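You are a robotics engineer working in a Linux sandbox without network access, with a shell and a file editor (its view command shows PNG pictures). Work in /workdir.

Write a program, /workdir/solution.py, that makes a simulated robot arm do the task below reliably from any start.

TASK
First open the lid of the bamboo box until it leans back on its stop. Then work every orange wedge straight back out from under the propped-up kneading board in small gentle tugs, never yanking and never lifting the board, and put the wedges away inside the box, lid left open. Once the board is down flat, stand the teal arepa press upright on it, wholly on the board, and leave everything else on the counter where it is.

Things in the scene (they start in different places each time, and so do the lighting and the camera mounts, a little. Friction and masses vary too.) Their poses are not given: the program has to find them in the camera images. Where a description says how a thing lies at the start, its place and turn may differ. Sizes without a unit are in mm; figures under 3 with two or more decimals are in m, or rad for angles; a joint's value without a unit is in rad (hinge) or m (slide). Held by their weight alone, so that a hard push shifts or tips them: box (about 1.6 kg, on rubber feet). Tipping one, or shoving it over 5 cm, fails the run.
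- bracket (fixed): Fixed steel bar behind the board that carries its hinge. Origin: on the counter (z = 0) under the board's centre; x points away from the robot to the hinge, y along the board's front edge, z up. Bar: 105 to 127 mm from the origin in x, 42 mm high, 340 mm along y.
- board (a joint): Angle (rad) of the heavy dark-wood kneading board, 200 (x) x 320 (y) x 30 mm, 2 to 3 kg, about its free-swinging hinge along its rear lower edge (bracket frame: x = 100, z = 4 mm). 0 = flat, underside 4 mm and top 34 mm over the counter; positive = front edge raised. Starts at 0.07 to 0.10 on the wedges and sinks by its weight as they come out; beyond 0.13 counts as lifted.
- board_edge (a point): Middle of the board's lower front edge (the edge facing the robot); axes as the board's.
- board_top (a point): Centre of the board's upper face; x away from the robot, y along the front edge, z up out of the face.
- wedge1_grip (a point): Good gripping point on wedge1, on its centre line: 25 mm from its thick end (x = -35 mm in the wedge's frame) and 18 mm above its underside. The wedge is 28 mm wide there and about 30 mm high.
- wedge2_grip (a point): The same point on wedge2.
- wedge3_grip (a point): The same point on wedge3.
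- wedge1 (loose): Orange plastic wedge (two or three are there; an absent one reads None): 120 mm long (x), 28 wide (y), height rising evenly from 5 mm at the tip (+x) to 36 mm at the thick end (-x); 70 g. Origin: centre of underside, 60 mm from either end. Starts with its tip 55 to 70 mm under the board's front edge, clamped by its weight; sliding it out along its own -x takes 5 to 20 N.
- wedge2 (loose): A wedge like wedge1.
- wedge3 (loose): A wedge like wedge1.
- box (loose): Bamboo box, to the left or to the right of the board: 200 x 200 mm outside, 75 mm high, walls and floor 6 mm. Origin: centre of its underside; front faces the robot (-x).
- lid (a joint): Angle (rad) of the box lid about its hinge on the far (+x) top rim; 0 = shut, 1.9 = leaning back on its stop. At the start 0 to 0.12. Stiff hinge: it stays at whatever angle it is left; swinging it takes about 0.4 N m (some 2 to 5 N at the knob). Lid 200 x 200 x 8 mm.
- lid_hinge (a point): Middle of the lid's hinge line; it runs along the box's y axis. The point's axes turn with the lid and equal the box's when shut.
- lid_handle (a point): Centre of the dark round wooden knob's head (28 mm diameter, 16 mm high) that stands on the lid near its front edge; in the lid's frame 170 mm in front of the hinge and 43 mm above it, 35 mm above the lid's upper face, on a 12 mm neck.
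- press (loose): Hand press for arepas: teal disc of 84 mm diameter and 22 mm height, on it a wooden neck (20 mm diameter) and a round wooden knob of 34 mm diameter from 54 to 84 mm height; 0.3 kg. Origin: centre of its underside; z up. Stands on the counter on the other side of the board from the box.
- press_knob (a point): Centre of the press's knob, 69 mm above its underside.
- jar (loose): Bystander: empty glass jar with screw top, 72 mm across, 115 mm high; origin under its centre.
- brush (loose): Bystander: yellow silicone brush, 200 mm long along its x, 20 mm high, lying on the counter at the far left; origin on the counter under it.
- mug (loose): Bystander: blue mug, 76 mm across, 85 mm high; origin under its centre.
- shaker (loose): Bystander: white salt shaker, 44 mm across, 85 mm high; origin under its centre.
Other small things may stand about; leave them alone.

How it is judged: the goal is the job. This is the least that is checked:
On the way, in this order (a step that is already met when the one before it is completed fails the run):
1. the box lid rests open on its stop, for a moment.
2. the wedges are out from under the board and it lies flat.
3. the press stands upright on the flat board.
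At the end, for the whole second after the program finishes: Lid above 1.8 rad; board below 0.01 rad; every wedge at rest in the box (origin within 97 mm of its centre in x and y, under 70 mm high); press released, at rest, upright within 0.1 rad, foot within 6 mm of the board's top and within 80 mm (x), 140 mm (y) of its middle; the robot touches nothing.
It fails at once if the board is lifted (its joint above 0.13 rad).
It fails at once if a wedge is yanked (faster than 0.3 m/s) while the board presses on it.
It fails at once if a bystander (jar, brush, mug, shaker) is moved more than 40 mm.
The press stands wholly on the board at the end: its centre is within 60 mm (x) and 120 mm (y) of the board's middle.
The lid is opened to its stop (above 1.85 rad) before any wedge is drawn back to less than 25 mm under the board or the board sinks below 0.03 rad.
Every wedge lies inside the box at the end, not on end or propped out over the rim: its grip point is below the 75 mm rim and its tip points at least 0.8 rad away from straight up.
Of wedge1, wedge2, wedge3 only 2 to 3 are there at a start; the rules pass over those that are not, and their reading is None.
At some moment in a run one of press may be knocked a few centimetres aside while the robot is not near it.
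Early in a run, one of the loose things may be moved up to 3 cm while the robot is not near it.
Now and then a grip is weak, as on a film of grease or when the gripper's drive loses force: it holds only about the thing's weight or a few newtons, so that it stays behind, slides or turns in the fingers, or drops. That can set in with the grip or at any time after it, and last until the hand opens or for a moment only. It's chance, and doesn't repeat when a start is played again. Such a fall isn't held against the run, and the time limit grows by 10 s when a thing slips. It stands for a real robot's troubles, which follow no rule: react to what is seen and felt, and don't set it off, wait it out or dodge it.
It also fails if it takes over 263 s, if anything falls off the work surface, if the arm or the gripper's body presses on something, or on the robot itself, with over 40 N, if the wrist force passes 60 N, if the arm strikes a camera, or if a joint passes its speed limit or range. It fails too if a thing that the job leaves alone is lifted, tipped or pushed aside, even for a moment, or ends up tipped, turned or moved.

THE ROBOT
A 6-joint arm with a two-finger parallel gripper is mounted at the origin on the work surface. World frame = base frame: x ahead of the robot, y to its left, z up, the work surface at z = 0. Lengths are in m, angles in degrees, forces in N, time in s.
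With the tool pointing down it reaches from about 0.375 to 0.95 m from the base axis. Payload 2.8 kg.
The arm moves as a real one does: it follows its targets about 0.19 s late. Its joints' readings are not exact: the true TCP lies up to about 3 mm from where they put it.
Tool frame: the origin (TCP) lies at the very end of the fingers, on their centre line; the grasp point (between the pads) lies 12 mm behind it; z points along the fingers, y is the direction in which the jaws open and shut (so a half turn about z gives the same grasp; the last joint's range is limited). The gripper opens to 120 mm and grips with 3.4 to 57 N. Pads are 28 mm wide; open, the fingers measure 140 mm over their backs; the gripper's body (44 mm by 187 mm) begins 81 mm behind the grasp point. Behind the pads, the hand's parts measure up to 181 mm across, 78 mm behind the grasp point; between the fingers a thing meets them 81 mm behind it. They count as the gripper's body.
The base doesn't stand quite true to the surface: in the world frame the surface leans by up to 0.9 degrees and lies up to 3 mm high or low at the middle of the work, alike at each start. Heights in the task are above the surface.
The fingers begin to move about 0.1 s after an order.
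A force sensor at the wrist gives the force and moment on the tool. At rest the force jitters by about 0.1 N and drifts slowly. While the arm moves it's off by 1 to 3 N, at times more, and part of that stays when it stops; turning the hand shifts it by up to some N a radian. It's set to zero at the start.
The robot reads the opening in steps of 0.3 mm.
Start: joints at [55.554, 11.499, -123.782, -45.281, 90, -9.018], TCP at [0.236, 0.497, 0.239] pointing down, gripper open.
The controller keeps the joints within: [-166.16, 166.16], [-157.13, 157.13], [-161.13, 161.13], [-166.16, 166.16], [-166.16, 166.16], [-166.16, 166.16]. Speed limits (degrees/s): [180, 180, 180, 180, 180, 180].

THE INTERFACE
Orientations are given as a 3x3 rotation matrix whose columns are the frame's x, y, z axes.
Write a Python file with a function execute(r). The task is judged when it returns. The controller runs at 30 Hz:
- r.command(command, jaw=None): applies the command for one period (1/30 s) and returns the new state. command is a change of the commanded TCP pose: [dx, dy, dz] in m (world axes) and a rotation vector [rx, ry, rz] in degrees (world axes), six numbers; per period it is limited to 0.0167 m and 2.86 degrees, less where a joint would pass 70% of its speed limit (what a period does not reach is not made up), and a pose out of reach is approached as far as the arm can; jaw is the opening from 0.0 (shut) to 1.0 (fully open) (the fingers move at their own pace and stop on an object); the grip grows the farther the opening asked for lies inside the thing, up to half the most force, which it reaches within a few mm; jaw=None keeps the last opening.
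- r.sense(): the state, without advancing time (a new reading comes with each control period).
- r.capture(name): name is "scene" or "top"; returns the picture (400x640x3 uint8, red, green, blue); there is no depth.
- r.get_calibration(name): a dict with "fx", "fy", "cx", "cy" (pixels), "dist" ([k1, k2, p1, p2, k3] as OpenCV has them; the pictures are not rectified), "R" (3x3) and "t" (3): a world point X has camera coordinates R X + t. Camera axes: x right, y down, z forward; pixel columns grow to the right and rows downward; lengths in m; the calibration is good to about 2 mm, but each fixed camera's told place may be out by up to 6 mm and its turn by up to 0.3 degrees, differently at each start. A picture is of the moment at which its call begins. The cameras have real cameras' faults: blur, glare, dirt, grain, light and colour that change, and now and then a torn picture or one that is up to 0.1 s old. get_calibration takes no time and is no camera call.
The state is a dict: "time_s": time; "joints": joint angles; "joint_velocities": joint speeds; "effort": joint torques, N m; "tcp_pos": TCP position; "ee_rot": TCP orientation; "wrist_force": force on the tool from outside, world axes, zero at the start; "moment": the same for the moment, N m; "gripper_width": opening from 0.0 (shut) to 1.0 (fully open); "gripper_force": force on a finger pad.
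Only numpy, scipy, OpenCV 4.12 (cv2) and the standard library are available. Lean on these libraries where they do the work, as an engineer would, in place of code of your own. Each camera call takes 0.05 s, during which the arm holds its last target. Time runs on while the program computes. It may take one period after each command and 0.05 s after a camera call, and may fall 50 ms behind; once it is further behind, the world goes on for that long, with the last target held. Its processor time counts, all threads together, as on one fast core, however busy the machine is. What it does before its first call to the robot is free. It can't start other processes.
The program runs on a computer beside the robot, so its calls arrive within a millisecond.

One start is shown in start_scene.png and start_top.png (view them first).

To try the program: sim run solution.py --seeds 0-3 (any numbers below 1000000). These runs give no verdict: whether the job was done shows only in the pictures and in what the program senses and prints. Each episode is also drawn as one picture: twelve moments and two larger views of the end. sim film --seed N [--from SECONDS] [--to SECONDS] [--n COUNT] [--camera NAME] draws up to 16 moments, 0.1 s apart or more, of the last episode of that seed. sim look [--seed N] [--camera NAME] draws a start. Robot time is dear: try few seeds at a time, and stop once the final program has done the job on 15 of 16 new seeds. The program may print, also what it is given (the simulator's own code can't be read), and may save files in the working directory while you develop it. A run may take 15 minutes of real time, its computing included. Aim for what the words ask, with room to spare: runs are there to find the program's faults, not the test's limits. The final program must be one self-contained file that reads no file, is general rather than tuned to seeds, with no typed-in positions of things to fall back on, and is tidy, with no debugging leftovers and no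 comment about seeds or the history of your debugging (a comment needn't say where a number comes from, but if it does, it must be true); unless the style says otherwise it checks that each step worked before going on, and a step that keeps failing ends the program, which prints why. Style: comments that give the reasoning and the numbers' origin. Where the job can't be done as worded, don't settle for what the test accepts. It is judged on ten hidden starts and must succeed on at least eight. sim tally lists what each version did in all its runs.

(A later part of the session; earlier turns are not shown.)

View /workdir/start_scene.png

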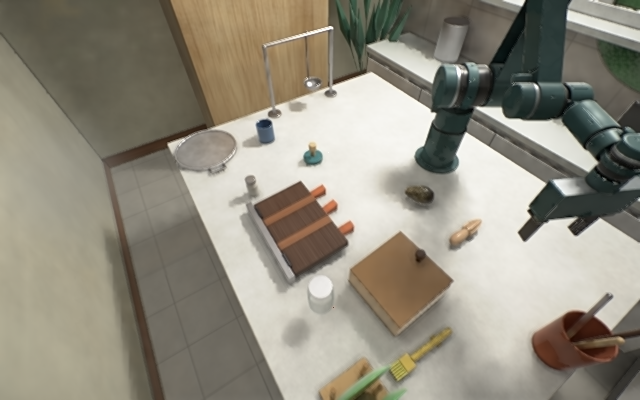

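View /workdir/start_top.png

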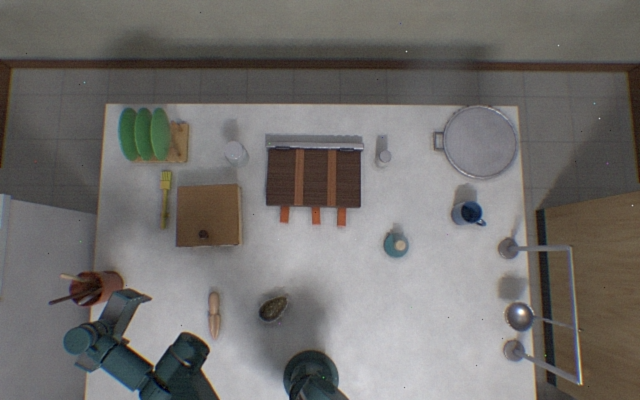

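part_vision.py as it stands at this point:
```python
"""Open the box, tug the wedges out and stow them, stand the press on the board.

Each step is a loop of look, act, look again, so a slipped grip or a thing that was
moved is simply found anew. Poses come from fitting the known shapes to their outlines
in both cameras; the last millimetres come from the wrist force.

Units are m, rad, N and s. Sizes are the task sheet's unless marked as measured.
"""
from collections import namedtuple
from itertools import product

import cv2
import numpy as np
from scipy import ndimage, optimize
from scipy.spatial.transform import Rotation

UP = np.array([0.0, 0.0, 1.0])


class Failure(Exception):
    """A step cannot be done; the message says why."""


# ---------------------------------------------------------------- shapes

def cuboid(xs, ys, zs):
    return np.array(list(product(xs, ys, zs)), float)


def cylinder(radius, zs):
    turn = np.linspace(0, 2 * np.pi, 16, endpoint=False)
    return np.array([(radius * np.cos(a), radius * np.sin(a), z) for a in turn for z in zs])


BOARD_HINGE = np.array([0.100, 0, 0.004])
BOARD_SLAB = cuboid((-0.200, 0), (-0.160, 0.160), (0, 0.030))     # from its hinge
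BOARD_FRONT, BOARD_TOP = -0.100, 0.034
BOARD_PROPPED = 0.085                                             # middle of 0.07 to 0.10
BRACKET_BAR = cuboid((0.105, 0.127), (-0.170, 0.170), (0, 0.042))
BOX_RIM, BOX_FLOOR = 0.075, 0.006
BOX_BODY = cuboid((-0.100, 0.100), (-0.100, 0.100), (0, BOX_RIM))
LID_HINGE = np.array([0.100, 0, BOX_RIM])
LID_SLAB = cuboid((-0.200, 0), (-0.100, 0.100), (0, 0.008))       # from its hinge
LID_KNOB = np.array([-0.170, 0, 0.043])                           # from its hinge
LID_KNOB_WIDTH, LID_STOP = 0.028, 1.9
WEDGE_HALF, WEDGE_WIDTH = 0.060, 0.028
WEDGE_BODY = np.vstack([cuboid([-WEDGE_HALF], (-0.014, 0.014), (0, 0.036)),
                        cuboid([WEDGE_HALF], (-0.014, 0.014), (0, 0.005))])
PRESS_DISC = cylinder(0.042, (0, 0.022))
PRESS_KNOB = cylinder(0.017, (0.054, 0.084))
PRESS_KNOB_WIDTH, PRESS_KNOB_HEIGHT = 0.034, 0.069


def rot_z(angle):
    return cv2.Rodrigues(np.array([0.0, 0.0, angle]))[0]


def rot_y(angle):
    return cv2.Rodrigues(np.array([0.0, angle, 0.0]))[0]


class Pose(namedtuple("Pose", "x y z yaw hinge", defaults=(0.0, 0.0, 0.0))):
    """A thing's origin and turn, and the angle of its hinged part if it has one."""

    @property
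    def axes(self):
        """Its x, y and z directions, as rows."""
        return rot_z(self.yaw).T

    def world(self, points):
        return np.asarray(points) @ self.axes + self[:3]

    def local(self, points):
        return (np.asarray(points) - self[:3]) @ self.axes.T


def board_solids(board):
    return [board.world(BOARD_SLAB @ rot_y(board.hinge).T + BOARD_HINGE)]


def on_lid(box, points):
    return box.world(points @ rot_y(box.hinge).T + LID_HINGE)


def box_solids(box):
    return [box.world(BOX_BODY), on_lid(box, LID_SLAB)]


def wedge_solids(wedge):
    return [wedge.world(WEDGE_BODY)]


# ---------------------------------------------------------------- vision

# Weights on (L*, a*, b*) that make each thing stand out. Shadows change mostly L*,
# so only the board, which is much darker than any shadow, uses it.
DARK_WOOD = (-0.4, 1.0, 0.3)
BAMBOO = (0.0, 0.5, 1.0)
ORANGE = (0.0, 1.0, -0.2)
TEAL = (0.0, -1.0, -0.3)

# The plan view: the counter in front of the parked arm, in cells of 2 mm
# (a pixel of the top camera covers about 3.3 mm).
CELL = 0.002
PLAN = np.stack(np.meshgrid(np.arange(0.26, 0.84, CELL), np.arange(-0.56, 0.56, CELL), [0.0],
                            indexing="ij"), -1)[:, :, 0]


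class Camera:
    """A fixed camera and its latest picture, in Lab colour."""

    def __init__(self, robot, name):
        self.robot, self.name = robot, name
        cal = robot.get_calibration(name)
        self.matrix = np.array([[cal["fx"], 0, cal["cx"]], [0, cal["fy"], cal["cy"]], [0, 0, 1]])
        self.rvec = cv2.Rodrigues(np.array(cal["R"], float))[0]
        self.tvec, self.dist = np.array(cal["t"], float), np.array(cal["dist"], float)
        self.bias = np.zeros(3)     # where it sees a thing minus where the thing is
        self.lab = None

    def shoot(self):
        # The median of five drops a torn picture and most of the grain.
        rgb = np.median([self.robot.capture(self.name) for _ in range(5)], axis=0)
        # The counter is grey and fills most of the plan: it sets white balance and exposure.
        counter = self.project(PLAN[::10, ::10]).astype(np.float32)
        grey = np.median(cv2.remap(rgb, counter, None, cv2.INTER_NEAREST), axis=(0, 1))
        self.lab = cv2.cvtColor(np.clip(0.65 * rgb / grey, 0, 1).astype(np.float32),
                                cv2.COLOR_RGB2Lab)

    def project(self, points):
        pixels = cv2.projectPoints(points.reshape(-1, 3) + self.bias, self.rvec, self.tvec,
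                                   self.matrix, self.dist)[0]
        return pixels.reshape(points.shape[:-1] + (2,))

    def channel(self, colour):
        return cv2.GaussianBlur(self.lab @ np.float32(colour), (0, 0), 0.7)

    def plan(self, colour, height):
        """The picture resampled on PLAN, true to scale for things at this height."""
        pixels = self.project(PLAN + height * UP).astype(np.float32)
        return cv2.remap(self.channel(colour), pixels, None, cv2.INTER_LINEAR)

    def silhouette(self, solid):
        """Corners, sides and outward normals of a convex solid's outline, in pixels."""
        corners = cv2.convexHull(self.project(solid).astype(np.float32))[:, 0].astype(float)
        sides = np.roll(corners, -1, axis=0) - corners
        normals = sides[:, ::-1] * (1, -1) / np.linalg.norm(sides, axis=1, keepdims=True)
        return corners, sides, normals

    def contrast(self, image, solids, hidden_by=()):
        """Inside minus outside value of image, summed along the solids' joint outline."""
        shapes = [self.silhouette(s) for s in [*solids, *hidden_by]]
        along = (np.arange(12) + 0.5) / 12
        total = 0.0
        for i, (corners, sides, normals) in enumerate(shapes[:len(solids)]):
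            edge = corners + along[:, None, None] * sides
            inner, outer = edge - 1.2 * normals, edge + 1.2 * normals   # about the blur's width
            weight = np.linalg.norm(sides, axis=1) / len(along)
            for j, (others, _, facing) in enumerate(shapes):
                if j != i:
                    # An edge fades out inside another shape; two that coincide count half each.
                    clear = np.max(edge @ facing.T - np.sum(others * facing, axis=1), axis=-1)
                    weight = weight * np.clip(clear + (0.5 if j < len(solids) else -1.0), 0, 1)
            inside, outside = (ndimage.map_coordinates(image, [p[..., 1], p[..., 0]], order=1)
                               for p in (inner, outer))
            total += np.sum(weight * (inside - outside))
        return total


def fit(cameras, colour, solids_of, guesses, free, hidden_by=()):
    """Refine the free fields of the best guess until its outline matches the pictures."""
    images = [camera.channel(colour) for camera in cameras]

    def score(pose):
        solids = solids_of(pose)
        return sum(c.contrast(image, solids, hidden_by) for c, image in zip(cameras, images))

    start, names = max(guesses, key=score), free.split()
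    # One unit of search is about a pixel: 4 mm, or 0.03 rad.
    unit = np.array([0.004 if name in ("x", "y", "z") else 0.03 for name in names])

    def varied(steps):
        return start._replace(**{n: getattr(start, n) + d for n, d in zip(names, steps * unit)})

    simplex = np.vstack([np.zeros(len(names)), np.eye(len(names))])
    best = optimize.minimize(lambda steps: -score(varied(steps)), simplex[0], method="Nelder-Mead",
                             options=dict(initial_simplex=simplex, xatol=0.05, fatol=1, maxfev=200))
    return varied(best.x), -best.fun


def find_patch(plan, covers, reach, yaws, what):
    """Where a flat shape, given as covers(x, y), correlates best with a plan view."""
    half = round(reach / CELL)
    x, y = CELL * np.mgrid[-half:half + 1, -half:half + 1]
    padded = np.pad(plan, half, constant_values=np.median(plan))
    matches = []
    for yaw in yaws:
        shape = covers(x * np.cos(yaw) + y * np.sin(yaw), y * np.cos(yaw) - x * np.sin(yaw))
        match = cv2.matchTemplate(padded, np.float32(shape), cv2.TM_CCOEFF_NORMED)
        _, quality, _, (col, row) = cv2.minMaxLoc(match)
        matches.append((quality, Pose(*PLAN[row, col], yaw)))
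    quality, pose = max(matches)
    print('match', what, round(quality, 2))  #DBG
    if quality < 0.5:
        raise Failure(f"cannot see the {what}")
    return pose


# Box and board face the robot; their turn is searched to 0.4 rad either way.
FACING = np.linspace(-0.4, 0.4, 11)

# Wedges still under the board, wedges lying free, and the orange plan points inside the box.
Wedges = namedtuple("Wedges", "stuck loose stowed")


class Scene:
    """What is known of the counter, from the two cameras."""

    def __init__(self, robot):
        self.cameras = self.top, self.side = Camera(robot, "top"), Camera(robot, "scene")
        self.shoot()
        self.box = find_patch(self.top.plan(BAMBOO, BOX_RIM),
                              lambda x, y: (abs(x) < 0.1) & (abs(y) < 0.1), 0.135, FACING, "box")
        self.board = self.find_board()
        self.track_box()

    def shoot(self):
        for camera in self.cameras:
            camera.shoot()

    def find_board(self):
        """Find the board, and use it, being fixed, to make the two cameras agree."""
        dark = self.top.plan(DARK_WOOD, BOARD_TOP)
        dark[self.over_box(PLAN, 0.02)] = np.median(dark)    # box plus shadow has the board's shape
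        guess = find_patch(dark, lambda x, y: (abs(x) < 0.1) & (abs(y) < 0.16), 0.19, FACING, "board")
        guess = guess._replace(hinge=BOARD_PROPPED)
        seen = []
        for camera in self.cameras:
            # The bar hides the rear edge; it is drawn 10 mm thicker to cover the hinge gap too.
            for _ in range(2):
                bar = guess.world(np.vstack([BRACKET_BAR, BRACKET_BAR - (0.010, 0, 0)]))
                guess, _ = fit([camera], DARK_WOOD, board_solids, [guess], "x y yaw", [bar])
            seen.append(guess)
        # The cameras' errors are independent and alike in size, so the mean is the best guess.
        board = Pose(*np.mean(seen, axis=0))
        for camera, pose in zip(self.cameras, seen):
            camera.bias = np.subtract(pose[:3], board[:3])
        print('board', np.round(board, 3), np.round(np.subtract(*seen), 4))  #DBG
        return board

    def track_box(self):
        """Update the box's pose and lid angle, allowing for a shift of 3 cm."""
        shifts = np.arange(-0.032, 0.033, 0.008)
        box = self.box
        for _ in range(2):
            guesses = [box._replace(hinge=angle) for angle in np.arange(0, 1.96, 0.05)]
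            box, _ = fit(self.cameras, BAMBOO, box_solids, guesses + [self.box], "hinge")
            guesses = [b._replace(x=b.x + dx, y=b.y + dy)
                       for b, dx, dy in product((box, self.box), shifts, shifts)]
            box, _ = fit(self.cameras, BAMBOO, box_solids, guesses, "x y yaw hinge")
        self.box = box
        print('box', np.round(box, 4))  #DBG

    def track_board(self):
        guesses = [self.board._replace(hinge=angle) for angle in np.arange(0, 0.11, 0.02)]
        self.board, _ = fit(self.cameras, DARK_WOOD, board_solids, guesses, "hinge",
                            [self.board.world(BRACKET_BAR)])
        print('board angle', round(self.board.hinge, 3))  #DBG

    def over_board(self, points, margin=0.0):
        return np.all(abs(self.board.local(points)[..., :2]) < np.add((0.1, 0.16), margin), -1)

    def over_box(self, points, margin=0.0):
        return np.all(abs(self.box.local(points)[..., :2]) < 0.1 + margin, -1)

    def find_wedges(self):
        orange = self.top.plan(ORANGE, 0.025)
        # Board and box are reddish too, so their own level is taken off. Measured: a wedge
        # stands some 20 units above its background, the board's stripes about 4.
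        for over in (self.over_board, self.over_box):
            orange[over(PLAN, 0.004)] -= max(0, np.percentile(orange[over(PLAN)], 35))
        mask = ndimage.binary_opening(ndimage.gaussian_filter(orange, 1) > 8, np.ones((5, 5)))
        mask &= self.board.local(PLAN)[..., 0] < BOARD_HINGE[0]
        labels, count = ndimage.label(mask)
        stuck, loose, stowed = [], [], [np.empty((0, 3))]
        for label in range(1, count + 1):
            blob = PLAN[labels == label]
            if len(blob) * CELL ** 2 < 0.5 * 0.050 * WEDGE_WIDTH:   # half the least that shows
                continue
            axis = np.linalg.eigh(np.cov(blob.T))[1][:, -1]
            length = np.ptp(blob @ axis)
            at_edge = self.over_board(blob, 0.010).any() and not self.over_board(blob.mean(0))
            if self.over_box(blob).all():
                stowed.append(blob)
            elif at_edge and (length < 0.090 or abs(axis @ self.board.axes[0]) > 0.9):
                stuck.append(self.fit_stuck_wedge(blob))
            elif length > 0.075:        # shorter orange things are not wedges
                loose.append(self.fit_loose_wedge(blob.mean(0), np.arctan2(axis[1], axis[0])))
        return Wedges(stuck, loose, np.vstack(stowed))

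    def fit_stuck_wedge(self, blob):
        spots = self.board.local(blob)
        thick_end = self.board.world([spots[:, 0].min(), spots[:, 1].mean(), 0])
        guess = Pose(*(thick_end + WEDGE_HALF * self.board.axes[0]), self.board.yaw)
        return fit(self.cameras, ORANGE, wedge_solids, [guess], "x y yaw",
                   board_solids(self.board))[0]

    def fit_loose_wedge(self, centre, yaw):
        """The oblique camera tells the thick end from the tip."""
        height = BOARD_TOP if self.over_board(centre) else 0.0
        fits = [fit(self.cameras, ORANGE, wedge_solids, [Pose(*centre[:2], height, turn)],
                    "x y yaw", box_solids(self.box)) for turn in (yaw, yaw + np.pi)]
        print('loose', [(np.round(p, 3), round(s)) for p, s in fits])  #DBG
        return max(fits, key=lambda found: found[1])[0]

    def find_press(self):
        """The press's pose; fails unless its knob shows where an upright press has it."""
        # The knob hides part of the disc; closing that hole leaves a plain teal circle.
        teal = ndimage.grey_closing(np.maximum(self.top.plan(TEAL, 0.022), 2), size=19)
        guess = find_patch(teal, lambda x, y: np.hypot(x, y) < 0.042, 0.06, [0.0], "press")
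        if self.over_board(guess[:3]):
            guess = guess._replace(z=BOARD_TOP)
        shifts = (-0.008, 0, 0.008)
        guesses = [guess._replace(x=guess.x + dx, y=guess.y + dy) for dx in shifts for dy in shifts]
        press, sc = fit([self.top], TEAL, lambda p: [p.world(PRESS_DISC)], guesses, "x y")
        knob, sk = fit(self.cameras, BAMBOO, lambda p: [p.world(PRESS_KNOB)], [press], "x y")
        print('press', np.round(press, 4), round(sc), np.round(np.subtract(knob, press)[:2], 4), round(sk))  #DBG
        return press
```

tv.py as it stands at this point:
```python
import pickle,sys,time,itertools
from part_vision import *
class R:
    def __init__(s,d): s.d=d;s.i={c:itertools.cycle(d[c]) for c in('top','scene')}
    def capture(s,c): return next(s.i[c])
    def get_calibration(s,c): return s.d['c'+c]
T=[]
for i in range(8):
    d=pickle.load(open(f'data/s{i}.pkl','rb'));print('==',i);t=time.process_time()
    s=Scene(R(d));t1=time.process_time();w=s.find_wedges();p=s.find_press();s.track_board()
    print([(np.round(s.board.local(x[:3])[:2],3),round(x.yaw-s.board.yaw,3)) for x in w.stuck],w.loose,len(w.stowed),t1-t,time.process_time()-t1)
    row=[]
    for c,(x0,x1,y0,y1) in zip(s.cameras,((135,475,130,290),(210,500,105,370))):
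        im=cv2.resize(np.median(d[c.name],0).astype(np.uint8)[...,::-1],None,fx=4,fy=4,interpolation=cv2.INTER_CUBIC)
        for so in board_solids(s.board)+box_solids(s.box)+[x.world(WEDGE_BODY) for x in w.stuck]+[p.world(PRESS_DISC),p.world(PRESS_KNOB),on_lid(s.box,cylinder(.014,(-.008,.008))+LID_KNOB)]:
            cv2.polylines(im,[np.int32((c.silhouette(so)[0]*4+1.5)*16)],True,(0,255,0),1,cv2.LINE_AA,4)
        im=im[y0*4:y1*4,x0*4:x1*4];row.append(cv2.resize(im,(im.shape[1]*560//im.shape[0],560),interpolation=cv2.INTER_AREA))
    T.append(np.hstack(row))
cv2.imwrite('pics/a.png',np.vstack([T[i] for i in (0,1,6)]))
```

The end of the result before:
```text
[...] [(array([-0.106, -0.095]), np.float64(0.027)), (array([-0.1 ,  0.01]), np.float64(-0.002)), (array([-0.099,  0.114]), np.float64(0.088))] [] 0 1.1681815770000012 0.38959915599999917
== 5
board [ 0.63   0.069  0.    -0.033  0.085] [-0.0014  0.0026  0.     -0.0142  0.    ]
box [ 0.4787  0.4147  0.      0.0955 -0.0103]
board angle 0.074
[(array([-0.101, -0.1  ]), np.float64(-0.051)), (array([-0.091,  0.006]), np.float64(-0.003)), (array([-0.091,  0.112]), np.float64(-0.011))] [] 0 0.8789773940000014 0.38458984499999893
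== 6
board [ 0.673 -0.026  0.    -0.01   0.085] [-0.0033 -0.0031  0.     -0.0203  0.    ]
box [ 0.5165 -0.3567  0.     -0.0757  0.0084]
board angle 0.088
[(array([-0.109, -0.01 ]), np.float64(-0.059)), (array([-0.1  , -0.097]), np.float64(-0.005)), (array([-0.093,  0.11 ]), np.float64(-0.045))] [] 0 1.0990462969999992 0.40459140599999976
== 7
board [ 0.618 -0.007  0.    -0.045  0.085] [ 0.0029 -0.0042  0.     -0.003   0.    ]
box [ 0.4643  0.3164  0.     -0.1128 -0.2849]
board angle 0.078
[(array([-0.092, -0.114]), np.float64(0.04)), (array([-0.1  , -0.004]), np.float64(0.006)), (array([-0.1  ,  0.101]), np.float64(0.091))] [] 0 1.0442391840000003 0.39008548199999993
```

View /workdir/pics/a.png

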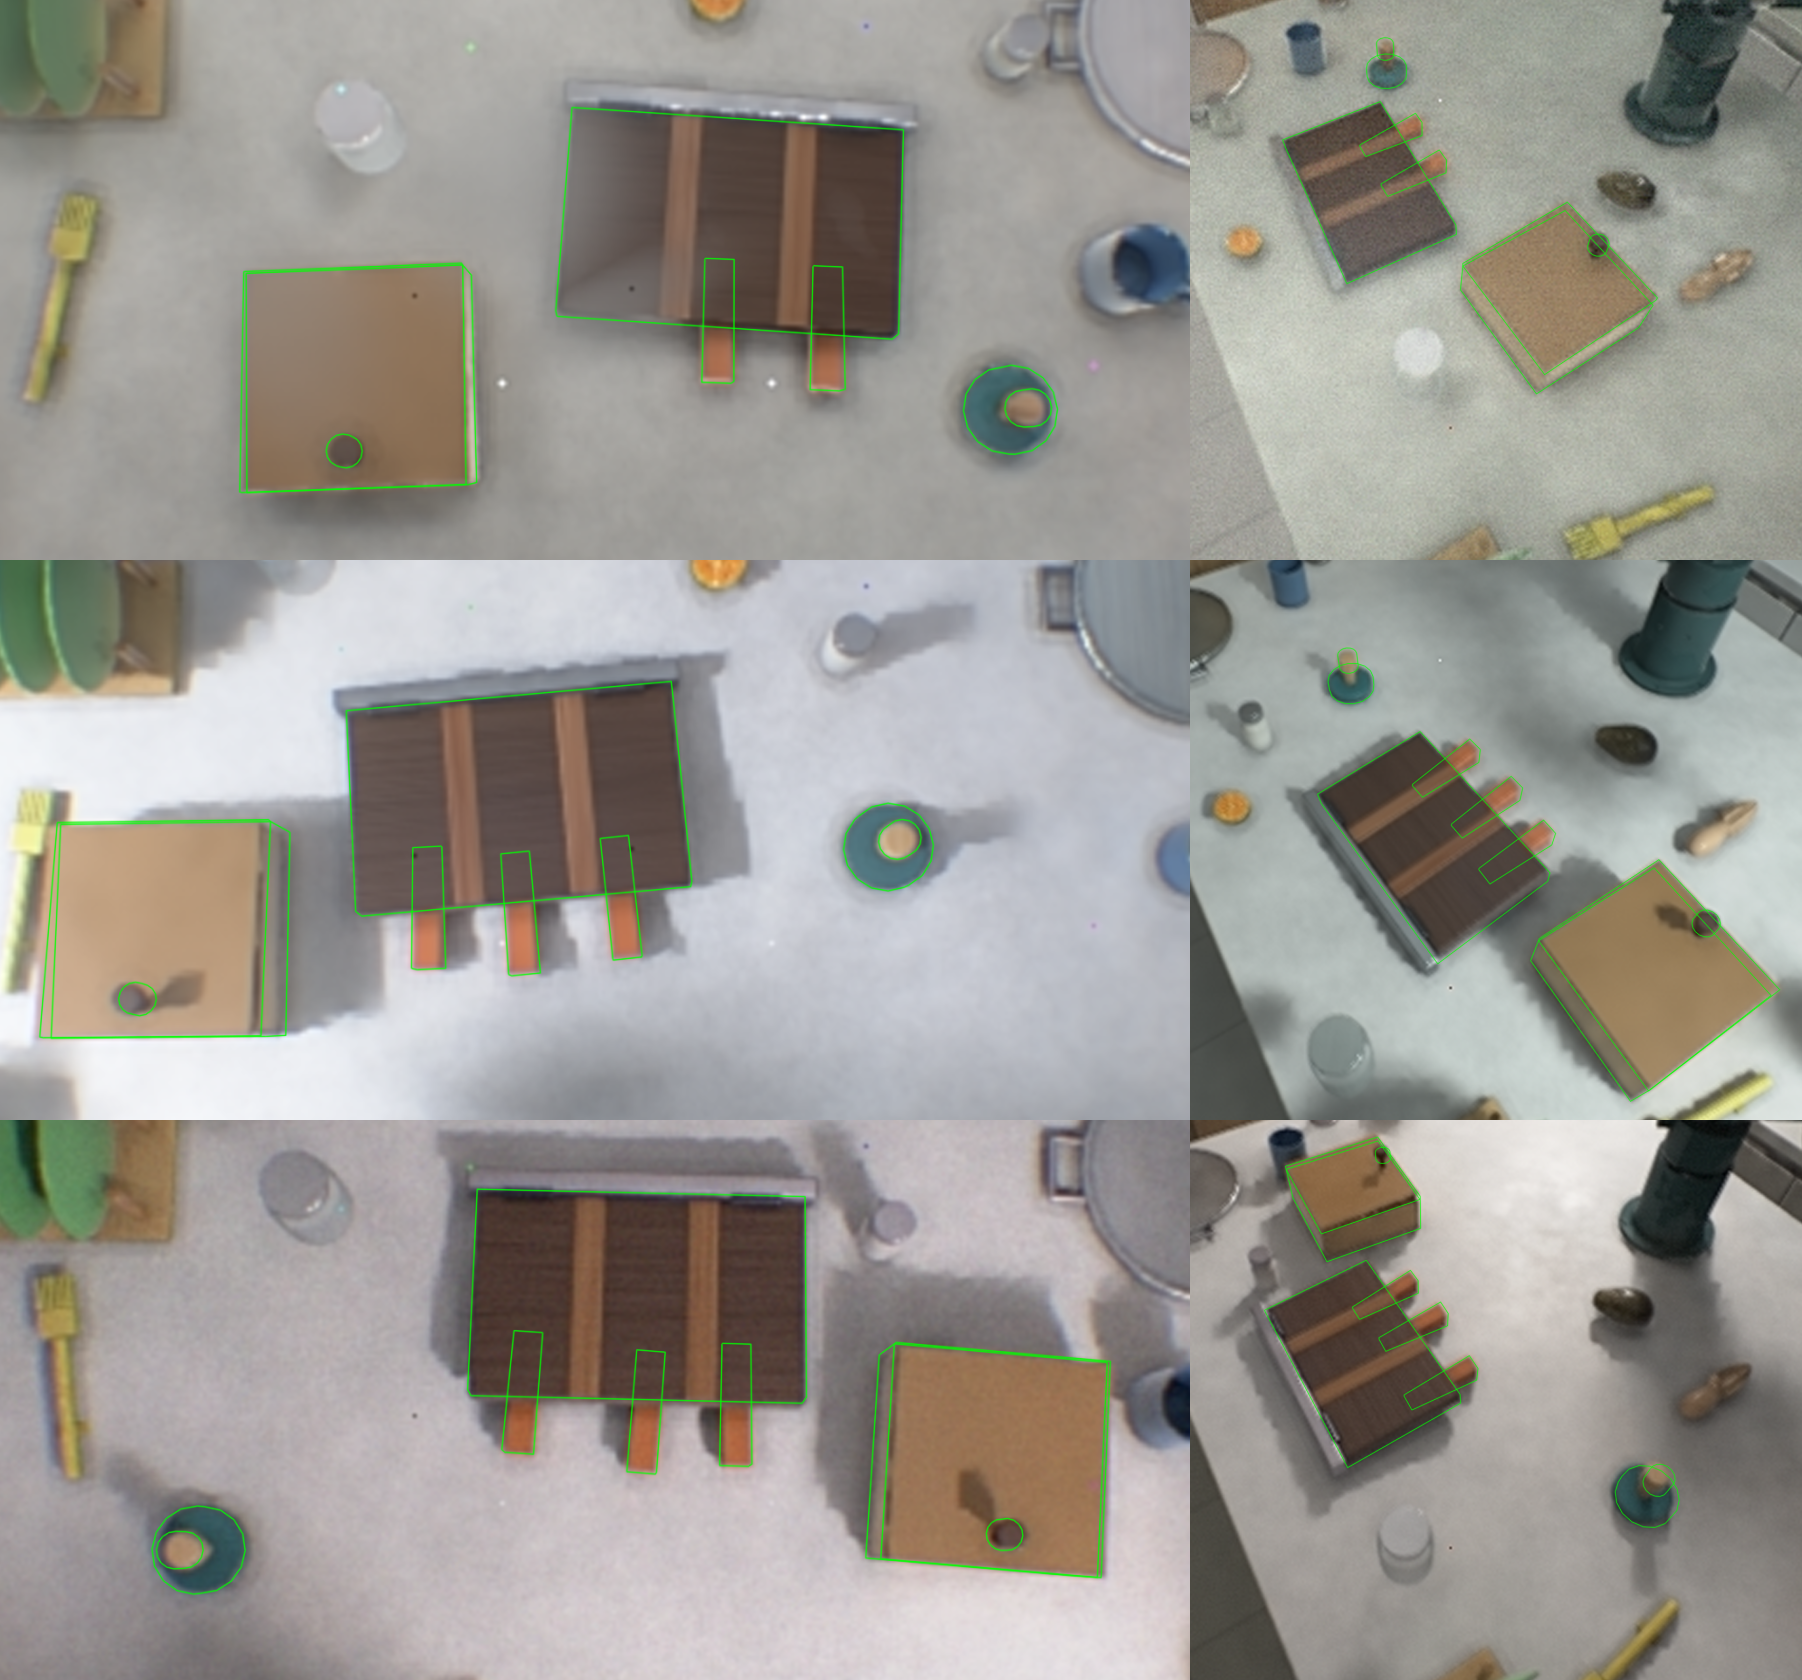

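```bash
cd /workdir; python3 - <<'E'
s=open('part_vision.py').read()
def between(a,b,new):
    global s
    i=s.index(a);j=s.index(b,i);s=s[:i]+new+s[j:]
between('def board_solids','# ---------------------------------------------------------------- vision','''def board_slab(board):
    return board.world(BOARD_SLAB @ rot_y(board.hinge).T + BOARD_HINGE)


def on_lid(box, points):
    return box.world(points @ rot_y(box.hinge).T + LID_HINGE)


''')
s=s.replace("LID_KNOB_WIDTH, LID_STOP","LID_KNOB_HEAD = cylinder(0.014, (-0.008, 0.008)) + LID_KNOB\nLID_KNOB_WIDTH, LID_STOP")
s=s.replace("# so only the board, which is much darker than any shadow, uses it.","# so only the board and the lid's knob, which are darker than the shadows, use it.")
s=s.replace("BAMBOO = (","DARK_KNOB = (-1.0, 0.0, -1.5)\nBAMBOO = (")
s=s.replace('''        self.lab = None
''','''        self.channels = {}
''')
between("        self.lab = cv2.cvt","    def project",'''        lab = cv2.cvtColor(np.clip(0.65 * rgb / grey, 0, 1).astype(np.float32), cv2.COLOR_RGB2Lab)
        lab = cv2.GaussianBlur(lab, (0, 0), 0.7)
        self.channels = {colour: lab @ np.float32(colour)
                         for colour in (DARK_WOOD, DARK_KNOB, BAMBOO, ORANGE, TEAL)}

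''')
between("    def channel(","    def plan(","")
s=s.replace("self.channel(colour)","self.channels[colour]")
between("    def contrast(","    start, names =",'''    def contrast(self, colour, solid, hidden_by=()):
        """Colour inside minus colour outside, summed along the solid's visible outline."""
        corners, sides, normals = self.silhouette(solid)
        along = (np.arange(12) + 0.5) / 12
        edge = corners + along[:, None, None] * sides
        weight = np.linalg.norm(sides, axis=1) / len(along)
        for others, _, facing in map(self.silhouette, hidden_by):
            # Edges fade out as they near what hides them, which keeps the score smooth.
            clear = np.max(edge @ facing.T - np.sum(others * facing, axis=1), axis=-1)
            weight = weight * np.clip(clear - 1, 0, 1)
        inside, outside = (ndimage.map_coordinates(self.channels[colour], p.T[::-1], order=1).T
                           for p in (edge - 1.2 * normals, edge + 1.2 * normals))   # past the blur
        return np.sum(weight * (inside - outside))


def board_parts(board):
    # The bar hides the rear edge; it is drawn 10 mm thicker to cover the hinge gap too.
    bar = board.world(np.vstack([BRACKET_BAR, BRACKET_BAR - (0.010, 0, 0)]))
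    return [(DARK_WOOD, board_slab(board), [bar])]


def box_parts(box):
    lid = on_lid(box, LID_SLAB)
    parts = [(BAMBOO, lid), (BAMBOO, box.world(BOX_BODY), [lid])]
    if box.hinge < 1.0:     # a steeper lid begins to hide its knob from above
        parts.append((DARK_KNOB, on_lid(box, LID_KNOB_HEAD)))
    return parts


def fit(cameras, parts_of, guesses, free):
    """Refine the free fields of the best guess until the parts' outlines match the pictures."""
    def score(pose):
        return sum(camera.contrast(*part) for part in parts_of(pose) for camera in cameras)

''')
between("            # The bar hides the rear edge; it is drawn 10 mm thicker to cover the hinge gap too.\n            for","            seen.append",'''            guess, _ = fit([camera], board_parts, around(guess, 0.016), "x y yaw")
''')
s=s.replace("def find_patch(",'''def around(pose, reach):
    """Guesses on a grid of 8 mm: the nearest is then within a pixel or so, which fit needs."""
    shifts = np.arange(-reach, reach + 0.001, 0.008)
    return [pose._replace(x=pose.x + dx, y=pose.y + dy) for dx in shifts for dy in shifts]


def find_patch(''',1)
between("        shifts = np.arange(-0.032","        print('box'",'''        # The body is found first with the lid as last seen, then the lid's angle afresh.
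        shifted, _ = fit(self.cameras, box_parts, around(self.box, 0.032), "x y yaw")
        guesses = [box._replace(hinge=angle)
                   for box in (self.box, shifted) for angle in np.arange(0, 1.95, 0.05)]
        box, _ = fit(self.cameras, box_parts, guesses, "x y yaw hinge")
        self.box = box._replace(hinge=max(box.hinge, 0.0))
''')
between('        self.board, _ = fit(',"        print('board angle",'''        self.board, _ = fit(self.cameras, board_parts, guesses, "hinge")
''')
between("        return fit(self.cameras, ORANGE","    def fit_loose",'''        return self.fit_wedge(guess, [board_slab(self.board)])[0]

''')
between("        fits = [fit(self.cameras, ORANGE","        print('loose'",'''        fits = [self.fit_wedge(Pose(*centre[:2], height, turn), []) for turn in (yaw, yaw + np.pi)]
''')
s=s.replace("    def fit_stuck_wedge",'''    def fit_wedge(self, guess, hidden_by):
        hidden_by = [*hidden_by, self.box.world(BOX_BODY), on_lid(self.box, LID_SLAB)]
        return fit(self.cameras, lambda wedge: [(ORANGE, wedge.world(WEDGE_BODY), hidden_by)],
                   [guess], "x y yaw")

    def fit_stuck_wedge''')
between("        shifts = (-0.008, 0","        print('press'",'''        press, sc = fit([self.top], lambda p: [(TEAL, p.world(PRESS_DISC))], around(guess, 0.008), "x y")
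        knob, sk = fit([self.top], lambda p: [(BAMBOO, p.world(PRESS_KNOB))], [press], "x y")
''')
open('part_vision.py','w').write(s)
t=open('tv.py').read().replace("board_solids(s.board)+box_solids(s.box)","[board_slab(s.board),s.box.world(BOX_BODY),on_lid(s.box,LID_SLAB)]")
open('tv.py','w').write(t)
E
python3 tv.py | grep -v -e match
cat > part_motion.py <<'E'


# ---------------------------------------------------------------- arm

TICK = 1 / 30
JAW_SPAN = 0.120
PAD = 0.012             # from the fingertips back to the grasp point
# Measured: a hard contact builds up about 15 N per mm, and the arm runs on for its lag of
# 0.19 s. So it creeps where a touch is expected and goes slowly where one is possible.
CREEP, SLOW, FAST = 0.008, 0.020, 0.30
SWING_RADIUS = 0.43     # outside the inner reach limit (0.375), in front of the open lid


def hand(yaw, tilt=0.0):
    """Fingers down and jaws across the heading yaw; tilt leans the wrist along the heading."""
    return Rotation.from_euler("ZYX", [yaw, tilt, np.pi])


def wrap(angle, period):
    return (angle + period / 2) % period - period / 2


def within_reach(tcp):
    """Keep a fingers-down target outside the zone where the elbow would meet its limit.

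    Lengths fitted to logged joint angles: the shoulder is level with the wrist when the TCP
    is 0.09 high, the wrist link is 0.200 long and 0.086 off the base axis, and the elbow's
    limit keeps shoulder and wrist 0.138 apart (0.143 leaves a margin).
    """
    least = np.hypot(0.200 + np.sqrt(max(0.143 ** 2 - (tcp[2] - 0.09) ** 2, 0)), 0.086)
    return np.r_[tcp[:2] * max(1, least / np.hypot(*tcp[:2])), tcp[2]]


class Arm:
    """Absolute, force-watched moves on top of the controller's incremental commands."""

    def __init__(self, robot):
        self.robot = robot
        self.jaw = JAW_SPAN
        self.zero = np.zeros(3)
        self.adopt_reading()

    def adopt_reading(self):
        """Take the resting arm's reading as its target, which the controller does not report."""
        self.state = self.robot.sense()
        self.pos = np.array(self.state["tcp_pos"])
        self.rot = Rotation.from_matrix(self.state["ee_rot"])

    @property
    def force(self):
        return self.state["wrist_force"] - self.zero

    @property
    def opening(self):
        return self.state["gripper_width"] * JAW_SPAN

    def step(self, pos, rot=None):
        rot = self.rot if rot is None else rot
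        change = np.r_[pos - self.pos, (rot * self.rot.inv()).as_rotvec(degrees=True)]
        self.state = self.robot.command(change, self.jaw / JAW_SPAN)
        self.pos, self.rot = pos, rot

    def wait(self, seconds):
        """Hold still; returns the mean force meanwhile."""
        forces = []
        for _ in range(round(seconds / TICK)):
            self.step(self.pos)
            forces.append(self.force)
        return np.mean(forces, axis=0)

    def settle(self):
        self.wait(0.3)      # the lag and a little more

    def tare(self):
        self.settle()
        self.zero = self.zero + self.wait(0.2)

    def follow(self, path, rot, speed):
        """Run along path(0..1) with a soft start and stop, turning the hand to rot."""
        start = self.rot
        turn = ((start if rot is None else rot) * start.inv()).as_rotvec()
        length = np.linalg.norm(np.diff([path(u) for u in np.linspace(0, 1, 9)], axis=0), axis=1).sum()
        # The cubic peaks at 1.5 times its mean speed and at 6 length / time^2 of acceleration,
        # which is held to 1.5 m/s^2; the turn is held to 1.2 of the 1.5 rad/s allowed.
        seconds = max(1.5 * length / speed, np.sqrt(6 * length / 1.5), 1.5 * np.linalg.norm(turn) / 1.2)
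        for u in np.linspace(0, 1, int(seconds / TICK) + 2)[1:]:
            u = u * u * (3 - 2 * u)
            self.step(within_reach(path(u)), Rotation.from_rotvec(u * turn) * start)

    def move(self, goal, rot=None, speed=FAST):
        start = self.pos
        self.follow(lambda u: start + u * (goal - start), rot, speed)

    def move_z(self, height, speed=0.2):
        self.move(np.r_[self.pos[:2], height], speed=speed)

    def travel(self, goal, rot, speed=FAST):
        """Go to goal at its height, on an arc round the base that passes in front of the lid."""
        if self.pos[2] < goal[2]:
            self.move_z(goal[2])
        start, end = (np.array([min(np.hypot(p[0], p[1]), SWING_RADIUS), np.arctan2(p[1], p[0]), p[2]])
                      for p in (self.pos, goal))

        def arc(u):
            radius, bearing, height = start + u * (end - start)
            return np.array([radius * np.cos(bearing), radius * np.sin(bearing), height])

        self.move(arc(0), speed=speed)
        self.follow(arc, rot, speed)
        self.move(goal, speed=speed)

    def lower(self, height, speed, limit):
        """Go down to height; True if an upward force of limit stopped the hand sooner."""
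        while self.state["tcp_pos"][2] > height + 0.002 and self.pos[2] > height:
            self.step(np.r_[self.pos[:2], max(height, self.pos[2] - speed * TICK)])
            if self.force[2] > limit:
                # The target is ahead of the arm by its lag: take that back.
                self.step(np.r_[self.pos[:2], self.state["tcp_pos"][2] + 0.0003])
                self.settle()
                return True
        self.settle()
        return False

    def grasp(self, width, squeeze):
        """Close on a thing of about this width to a pad force of squeeze; True if it is held.

        The hand gives way to whichever finger touches first, so it centres itself on
        the thing instead of shoving it.
        """
        across = self.rot.apply([0, 1, 0])
        self.zero = self.zero + self.wait(0.1)
        start = self.pos  #DBG
        for _ in range(round(8 / TICK)):
            push = self.force @ across
            if abs(push) < 1.5:
                if self.state["gripper_force"] > squeeze or self.opening < width - 0.008:
                    break
                # Briskly while the pads are further off than the cameras can err, gently once they touch.
                pace = 0.06 if self.jaw > width + 0.024 else 0.02
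                if self.state["gripper_force"] > 0.5:
                    pace = 0.005
                self.jaw = max(self.jaw - pace * TICK, 0)
            self.step(self.pos + across * give_way(push, 0.0005))
        self.settle()
        print('grasp t=%.1f shift %.1f open %.1f jaw %.1f force %.1f' % (self.state['time_s'], 1e3 * (self.pos - start) @ across, 1e3 * self.opening, 1e3 * self.jaw, self.state['gripper_force']), self.force.round(1))  #DBG
        return self.holds(width)

    def holds(self, width):
        return self.state["gripper_force"] > 0.3 and self.opening > width - 0.006

    def release(self, opening):
        """Open gradually, so that whatever the grip was straining comes to rest softly."""
        for self.jaw in np.linspace(self.jaw, opening, 10):
            self.step(self.pos)
        self.settle()


def give_way(force, gain=0.00025):
    """How far to yield to a force in one tick, ignoring the sensor's noise of 0.5 N.

    The default gain, in m/s per N, is stable at 15 N/mm and 0.19 s of lag (product under 1).
    """
    return np.sign(force) * np.clip(abs(force) - 0.5, 0, 20) * gain * TICK


# ---------------------------------------------------------------- the job

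ATTEMPTS = 4
CARRY_HEIGHT = 0.115    # fingertips; a held wedge clears the box's rim by 3 cm
WEDGE_GRIP_HEIGHT = 0.007   # fingertips; puts the pads on the sheet's gripping height
WEDGE_CENTROID = -0.015     # along its x, from the trapezoid's sides of 36 and 5 mm


class Job:
    def __init__(self, robot):
        self.arm = Arm(robot)
        # The arm starts sagging a few mm below its target and catches up once it moves.
        self.park()
        self.arm.wait(0.3)
        self.arm.adopt_reading()
        self.scene = Scene(robot)

    def park(self):
        """Swing aside, on the nearer side, to where the arm hides nothing from either camera."""
        bearing = np.copysign(1.05, self.arm.pos[1])
        spot = np.array([SWING_RADIUS * np.cos(bearing), SWING_RADIUS * np.sin(bearing),
                         max(self.arm.pos[2], 0.15)])
        self.arm.travel(spot, hand(0.0), speed=0.42)
        self.arm.settle()

    def look(self):
        self.park()
        self.scene.shoot()
        print('look t=%.1f' % self.arm.state['time_s'], (self.arm.robot.sense()['tcp_pos'] - self.arm.pos).round(4))  #DBG
        self.scene.track_box()

    # ---- lid

    def open_lid(self):
        for _ in range(ATTEMPTS):
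            felt_stop = self.swing_lid()
            self.look()
            if felt_stop and self.scene.box.hinge > 1.8:
                return
        raise Failure(f"the lid does not reach its stop (seen at {self.scene.box.hinge:.2f} rad)")

    def swing_lid(self):
        """Lead the knob round the hinge; True if the stop was felt.

        The jaws close along the hinge and lightly, so the knob pivots between the pads and
        the hand can stay nearly upright. It leans back a little, clear of the lid's edge.
        """
        arm, box = self.arm, self.scene.box

        def hand_at(angle):
            rot = hand(box.yaw, 0.12 * angle)
            return on_lid(box._replace(hinge=angle), LID_KNOB) + rot.apply([0, 0, PAD]), rot

        grip, rot = hand_at(box.hinge)
        arm.jaw = 0.080
        arm.travel(np.r_[grip[:2], max(grip[2] + 0.05, on_lid(box, LID_SLAB)[:, 2].max() + 0.03)], rot)
        arm.move_z(grip[2] + 0.032)
        arm.tare()
        felt_stop = False
        if not arm.lower(grip[2], SLOW, 4) and arm.grasp(LID_KNOB_WIDTH, 8):
            felt_stop = self.lead_knob(hand_at)
        arm.release(0.060)
        arm.move_z(0.31)    # above the upright lid's edge at 0.275
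        return felt_stop

    def lead_knob(self, hand_at):
        arm, box = self.arm, self.scene.box
        angle, drags = box.hinge, []
        shift = arm.pos - hand_at(angle)[0]
        while angle < LID_STOP + 0.12 and arm.holds(LID_KNOB_WIDTH):
            angle += TICK * min(0.05 + 0.01 * len(drags), np.interp(angle, (1.6, 1.75), (0.25, 0.06)))
            forward = hand_at(angle + 0.001)[0] - hand_at(angle)[0]
            forward /= np.linalg.norm(forward)
            drags.append(-arm.force @ forward)
            # Force across the arc means the hinge is not quite where it was seen: yield to it.
            shift += give_way(arm.force + drags[-1] * forward)
            pos, rot = hand_at(angle)
            arm.step(pos + shift, rot)
            if len(drags) % (20 if angle < 1.78 else 4) == 0: print('  lid %.3f drag %.1f' % (angle, drags[-1]), arm.force.round(1), (shift * 1e3).round(1), '%.1f %.1f' % (arm.opening * 1e3, arm.state['gripper_force']))  #DBG
            if angle > 1.78 and np.mean(drags[-3:]) > np.median(drags[-90:]) + 1.5:
                print('stop at', angle, np.round(drags[-10:], 1))  #DBG
                arm.step(np.array(arm.state["tcp_pos"]))
                return True
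        return False

    # ---- wedges

    def clear_wedges(self):
        """Draw all wedges out, see that they are clear, and only then lift them into the box."""
        wedges = self.scene.find_wedges()
        count = len(wedges.stuck) + len(wedges.loose)
        if count < 2:
            raise Failure(f"only {count} wedges can be seen")
        for _ in range(2 * ATTEMPTS):
            print('wedges', len(wedges.stuck), len(wedges.loose), len(wedges.stowed) * CELL ** 2 / .12 / .028)  #DBG
            if wedges.stuck:
                self.draw_out_all(wedges.stuck)
            elif wedges.loose:
                self.stow_all(wedges)
            else:
                return
            self.look()
            self.scene.track_board()
            wedges = self.scene.find_wedges()
        raise Failure("the wedges keep slipping from the grip")

    def grip_wedge(self, wedge, squeeze):
        """From above the gripping point, come down round a wedge and close on it."""
        arm = self.arm
        arm.move_z(wedge.z + 0.045)
        arm.tare()
        if arm.lower(wedge.z + WEDGE_GRIP_HEIGHT, SLOW, 4):
            arm.move_z(arm.pos[2] + 0.002)
            arm.settle()
        return arm.grasp(WEDGE_WIDTH, squeeze)

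    def draw_out_all(self, stuck):
        arm = self.arm
        for i, wedge in enumerate(sorted(stuck, key=lambda w: abs(w.y - arm.pos[1]))):
            # 5 mm behind the sheet's gripping point, to keep the pads 16 mm or more off the board.
            above = wedge.world([-0.040, 0, 0])
            arm.jaw = 0.060
            if i == 0:
                arm.travel(above + CARRY_HEIGHT * UP, hand(wedge.yaw))
            else:
                arm.move(above + arm.pos[2] * UP, hand(wedge.yaw))
            if self.grip_wedge(wedge, 24):
                self.tug_out(wedge)
            arm.release(0.050)
            arm.move_z(0.075)   # above the propped board's edge at 0.054

    def tug_out(self, wedge):
        """Slide the held wedge back along its own axis, level, in short tugs with pauses."""
        arm = self.arm
        along, across, _ = wedge.axes
        depth = self.scene.board.local(wedge.world([WEDGE_HALF, 0, 0]))[0] - BOARD_FRONT
        distance = depth + 0.022    # leaves a gap that the top camera can see
        tugs = int(np.ceil(distance / 0.010))
        # One tug: up to 10 mm in 0.4 s, which peaks at 0.05 m/s, then a rest of 0.2 s.
        stroke = np.r_[np.hanning(14)[1:-1], np.zeros(6)]
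        F = []  #DBG
        for share in np.tile(stroke / stroke.sum() / tugs, tugs):
            # Yielding sideways and upward keeps the wedge from being twisted or pried.
            slack = across * give_way(arm.force @ across) + UP * give_way(arm.force[2])
            arm.step(within_reach(arm.pos - share * distance * along + slack))
            F.append(np.r_[wedge.axes @ arm.force, arm.state['gripper_force'], arm.pos[2] * 1e3])  #DBG
            if not arm.holds(WEDGE_WIDTH) or np.linalg.norm(arm.force) > 40:   # twice the sheet's most
                break
        print('tug depth %.3f n %d/%d' % (depth, len(F), tugs * 18), np.min(F, 0).round(1), np.max(F, 0).round(1), arm.pos.round(3))  #DBG
        arm.settle()

    def stow_all(self, wedges):
        box, taken = self.scene.box, wedges.stowed
        for wedge in sorted(wedges.loose, key=lambda w: abs(w.y - box.y)):
            lane = self.free_lane(taken)
            if not self.stow(wedge, lane):
                return
            taken = np.vstack([taken, PLAN[self.in_lane(PLAN, lane, WEDGE_WIDTH)]])

    def in_lane(self, points, lane, width):
        return np.all(abs(self.scene.box.local(points)[..., :2] - (0, lane)) < (0.07, width / 2), -1)

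    def free_lane(self, taken):
        """The emptiest of three lanes; 48 mm apart they leave room for the fingers all round."""
        return min((0.048, -0.048, 0.0), key=lambda lane: self.in_lane(taken, lane, 0.050).sum())

    def stow(self, wedge, lane):
        """Lay a loose wedge flat in a lane of the box; False if the grip was lost."""
        arm, box = self.arm, self.scene.box
        yaw = wrap(wedge.yaw, np.pi)
        arm.jaw = 0.060
        # Held at its centre of mass, it has no reason to swing round in the fingers.
        arm.travel(np.r_[wedge.world([WEDGE_CENTROID, 0, 0])[:2], CARRY_HEIGHT], hand(yaw))
        held = self.grip_wedge(wedge, 15)
        if held:
            arm.move_z(CARRY_HEIGHT)
            held = arm.holds(WEDGE_WIDTH)
        if held:
            spot = box.world([WEDGE_CENTROID * np.cos(wedge.yaw - yaw), lane, CARRY_HEIGHT])
            arm.travel(spot, hand(box.yaw))
            held = arm.holds(WEDGE_WIDTH)
        if held:
            arm.move_z(0.055, speed=0.1)
            arm.tare()
            if not arm.lower(0.022, SLOW, 3):
                arm.lower(BOX_FLOOR, CREEP, 2)
            print('stowed z', arm.pos.round(4), arm.holds(WEDGE_WIDTH))  #DBG
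        arm.release(0.040)
        arm.move_z(CARRY_HEIGHT)
        return held

    # ---- press

    def place_press(self):
        for _ in range(ATTEMPTS):
            self.carry_press(self.scene.find_press())
            self.look()
            press = self.scene.find_press()
            print('press on board', self.scene.board.local(press[:3]).round(3))  #DBG
            if self.scene.over_board(press[:3], -0.042 - 0.020):    # its radius, and room to spare
                return
        raise Failure("the press does not stay on the board")

    def carry_press(self, press):
        arm, board = self.arm, self.scene.board
        grip = PRESS_KNOB_HEIGHT - PAD
        arm.jaw = 0.100
        arm.travel(press.world([0, 0, CARRY_HEIGHT]), hand(0.0))
        arm.move_z(press.z + 0.095)
        arm.tare()
        if not arm.lower(press.z + grip, SLOW, 4) and arm.grasp(PRESS_KNOB_WIDTH, 24):
            height = BOARD_TOP + grip + 0.015
            arm.move_z(height, speed=0.1)
            arm.settle()
            print('press weight', arm.wait(0.2).round(1))  #DBG
            if arm.holds(PRESS_KNOB_WIDTH):
                arm.move(board.world([0, 0, height]), speed=0.2)
                arm.tare()
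                arm.lower(BOARD_TOP + grip - 0.010, CREEP, 2.5)
                print('press down', arm.pos.round(4), arm.holds(PRESS_KNOB_WIDTH))  #DBG
        arm.release(0.080)
        arm.move_z(0.15)


def execute(r):
    try:
        job = Job(r)
        job.open_lid()
        job.clear_wedges()
        job.place_press()
        print("Done: lid open, wedges in the box, press on the flat board.")
    except Failure as failure:
        print(f"Stopped: {failure}.")
E
cat > part_log.py <<'E'

_execute = execute
def execute(r):
    import pickle
    class W:
        L=[];I=[]
        def command(s,c,jaw=None):
            st=r.command(c,jaw);s.L.append(dict(st,jaw=jaw));return st
        def sense(s): return r.sense()
        def capture(s,n):
            im=r.capture(n);s.I.append((n,im));return im
        def get_calibration(s,n): return r.get_calibration(n)
    w=W();cal={c:r.get_calibration(c) for c in('top','scene')}
    try: _execute(w)
    finally:
        tag='%05d'%(abs(cal['top']['t'][0])*1e6);print('log',tag)
        pickle.dump((w.L,w.I,cal),open('data/r%s.pkl'%tag,'wb'))
E
cat > build.sh <<'E'
cat part_vision.py part_motion.py part_log.py > dev.py
cat part_vision.py part_motion.py | grep -v '#DBG' > solution.py
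E
sh build.sh
```

```text
== 0
board [ 0.618 -0.117  0.    -0.076  0.085] [ 0.0095  0.0039  0.     -0.0037  0.    ]
box [0.4703 0.2296 0.     0.0387 0.0679]
press [ 0.4391 -0.3812  0.      0.      0.    ] 513 [-0.0005  0.0061] 636
board angle 0.082
[(array([-0.091, -0.099]), np.float64(0.025)), (array([-0.091,  0.006]), np.float64(0.037))] [] 0 0.589060645 0.19969477600000007
== 1
board [0.611 0.105 0.    0.07  0.085] [-0.0056  0.0039  0.     -0.0015  0.    ]
box [ 0.4868  0.4343  0.     -0.0075  0.0834]
press [ 0.5579 -0.2566  0.      0.      0.    ] 445 [-0.0013  0.0022] 709
board angle 0.074
[(array([-0.109,  0.008]), np.float64(0.008)), (array([-0.096,  0.096]), np.float64(-0.04)), (array([-0.103, -0.092]), np.float64(0.016))] [] 0 0.4828376859999999 0.2397910910000003
== 2
board [ 0.579 -0.014  0.    -0.058  0.085] [ 0.0105 -0.0102  0.      0.0027  0.    ]
box [0.425  0.3518 0.     0.0814 0.0668]
press [ 0.5013 -0.2521  0.      0.      0.    ] 486 [-0.001  0.003] 705
board angle 0.078
[(array([-0.102, -0.108]), np.float64(-0.013)), (array([-0.103,  0.   ]), np.float64(-0.049))] [] 0 0.4871187929999996 0.25231647700000037
== 3
board [ 0.591 -0.088  0.     0.014  0.085] [ 0.0022 -0.0077  0.     -0.0085  0.    ]
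box [ 0.4802  0.2679  0.     -0.051   0.0113]
press [ 0.5139 -0.4593  0.      0.      0.    ] 455 [-0.0032  0.0086] 669
board angle 0.084
[(array([-0.11 , -0.003]), np.float64(0.017)), (array([-0.106, -0.104]), np.float64(0.032)), (array([-0.103,  0.106]), np.float64(-0.021))] [] 0 0.45205173 0.22963238499999994
== 4
board [ 0.681  0.     0.    -0.066  0.085] [ 0.0061 -0.0022  0.     -0.0107  0.    ]
box [ 0.5081  0.3399  0.      0.036  -0.013 ]
press [ 0.5366 -0.2583  0.      0.      0.    ] 559 [-0.0015  0.0029] 635
board angle 0.082
[(array([-0.106, -0.095]), np.float64(0.025)), (array([-0.1 ,  0.01]), np.float64(-0.003)), (array([-0.099,  0.114]), np.float64(0.087))] [] 0 0.45746072699999996 0.23944869099999977
== 5
board [ 0.63   0.069  0.    -0.033  0.085] [-0.0014  0.0025  0.     -0.0147  0.    ]
box [ 0.4785  0.415   0.      0.0861 -0.0063]
press [ 0.5848 -0.3774  0.      0.      0.    ] 396 [-0.0024  0.0062] 551
board angle 0.075
[(array([-0.101, -0.1  ]), np.float64(-0.043)), (array([-0.091,  0.006]), np.float64(-0.005)), (array([-0.091,  0.112]), np.float64(-0.01))] [] 0 0.4732432399999995 0.26819761000000053
== 6
board [ 0.673 -0.026  0.    -0.01   0.085] [-0.0033 -0.0031  0.     -0.0209  0.    ]
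box [ 0.5165 -0.3571  0.     -0.07    0.0239]
press [0.4235 0.3948 0.     0.     0.    ] 461 [-0.0004 -0.0052] 679
board angle 0.087
[(array([-0.109, -0.01 ]), np.float64(-0.057)), (array([-0.1  , -0.096]), np.float64(0.012)), (array([-0.093,  0.11 ]), np.float64(-0.051))] [] 0 0.48814895599999986 0.23976163000000028
== 7
board [ 0.618 -0.007  0.    -0.045  0.085] [ 0.0027 -0.0041  0.     -0.0014  0.    ]
box [ 0.4639  0.3159  0.     -0.1165 -0.0281]
press [ 0.4847 -0.4072  0.      0.      0.    ] 498 [-0.0021  0.0083] 711
board angle 0.078
[(array([-0.1  , -0.004]), np.float64(-0.001)), (array([-0.092, -0.114]), np.float64(0.037)), (array([-0.1  ,  0.101]), np.float64(0.09))] [] 0 0.49687529900000005 0.29259261300000006
```

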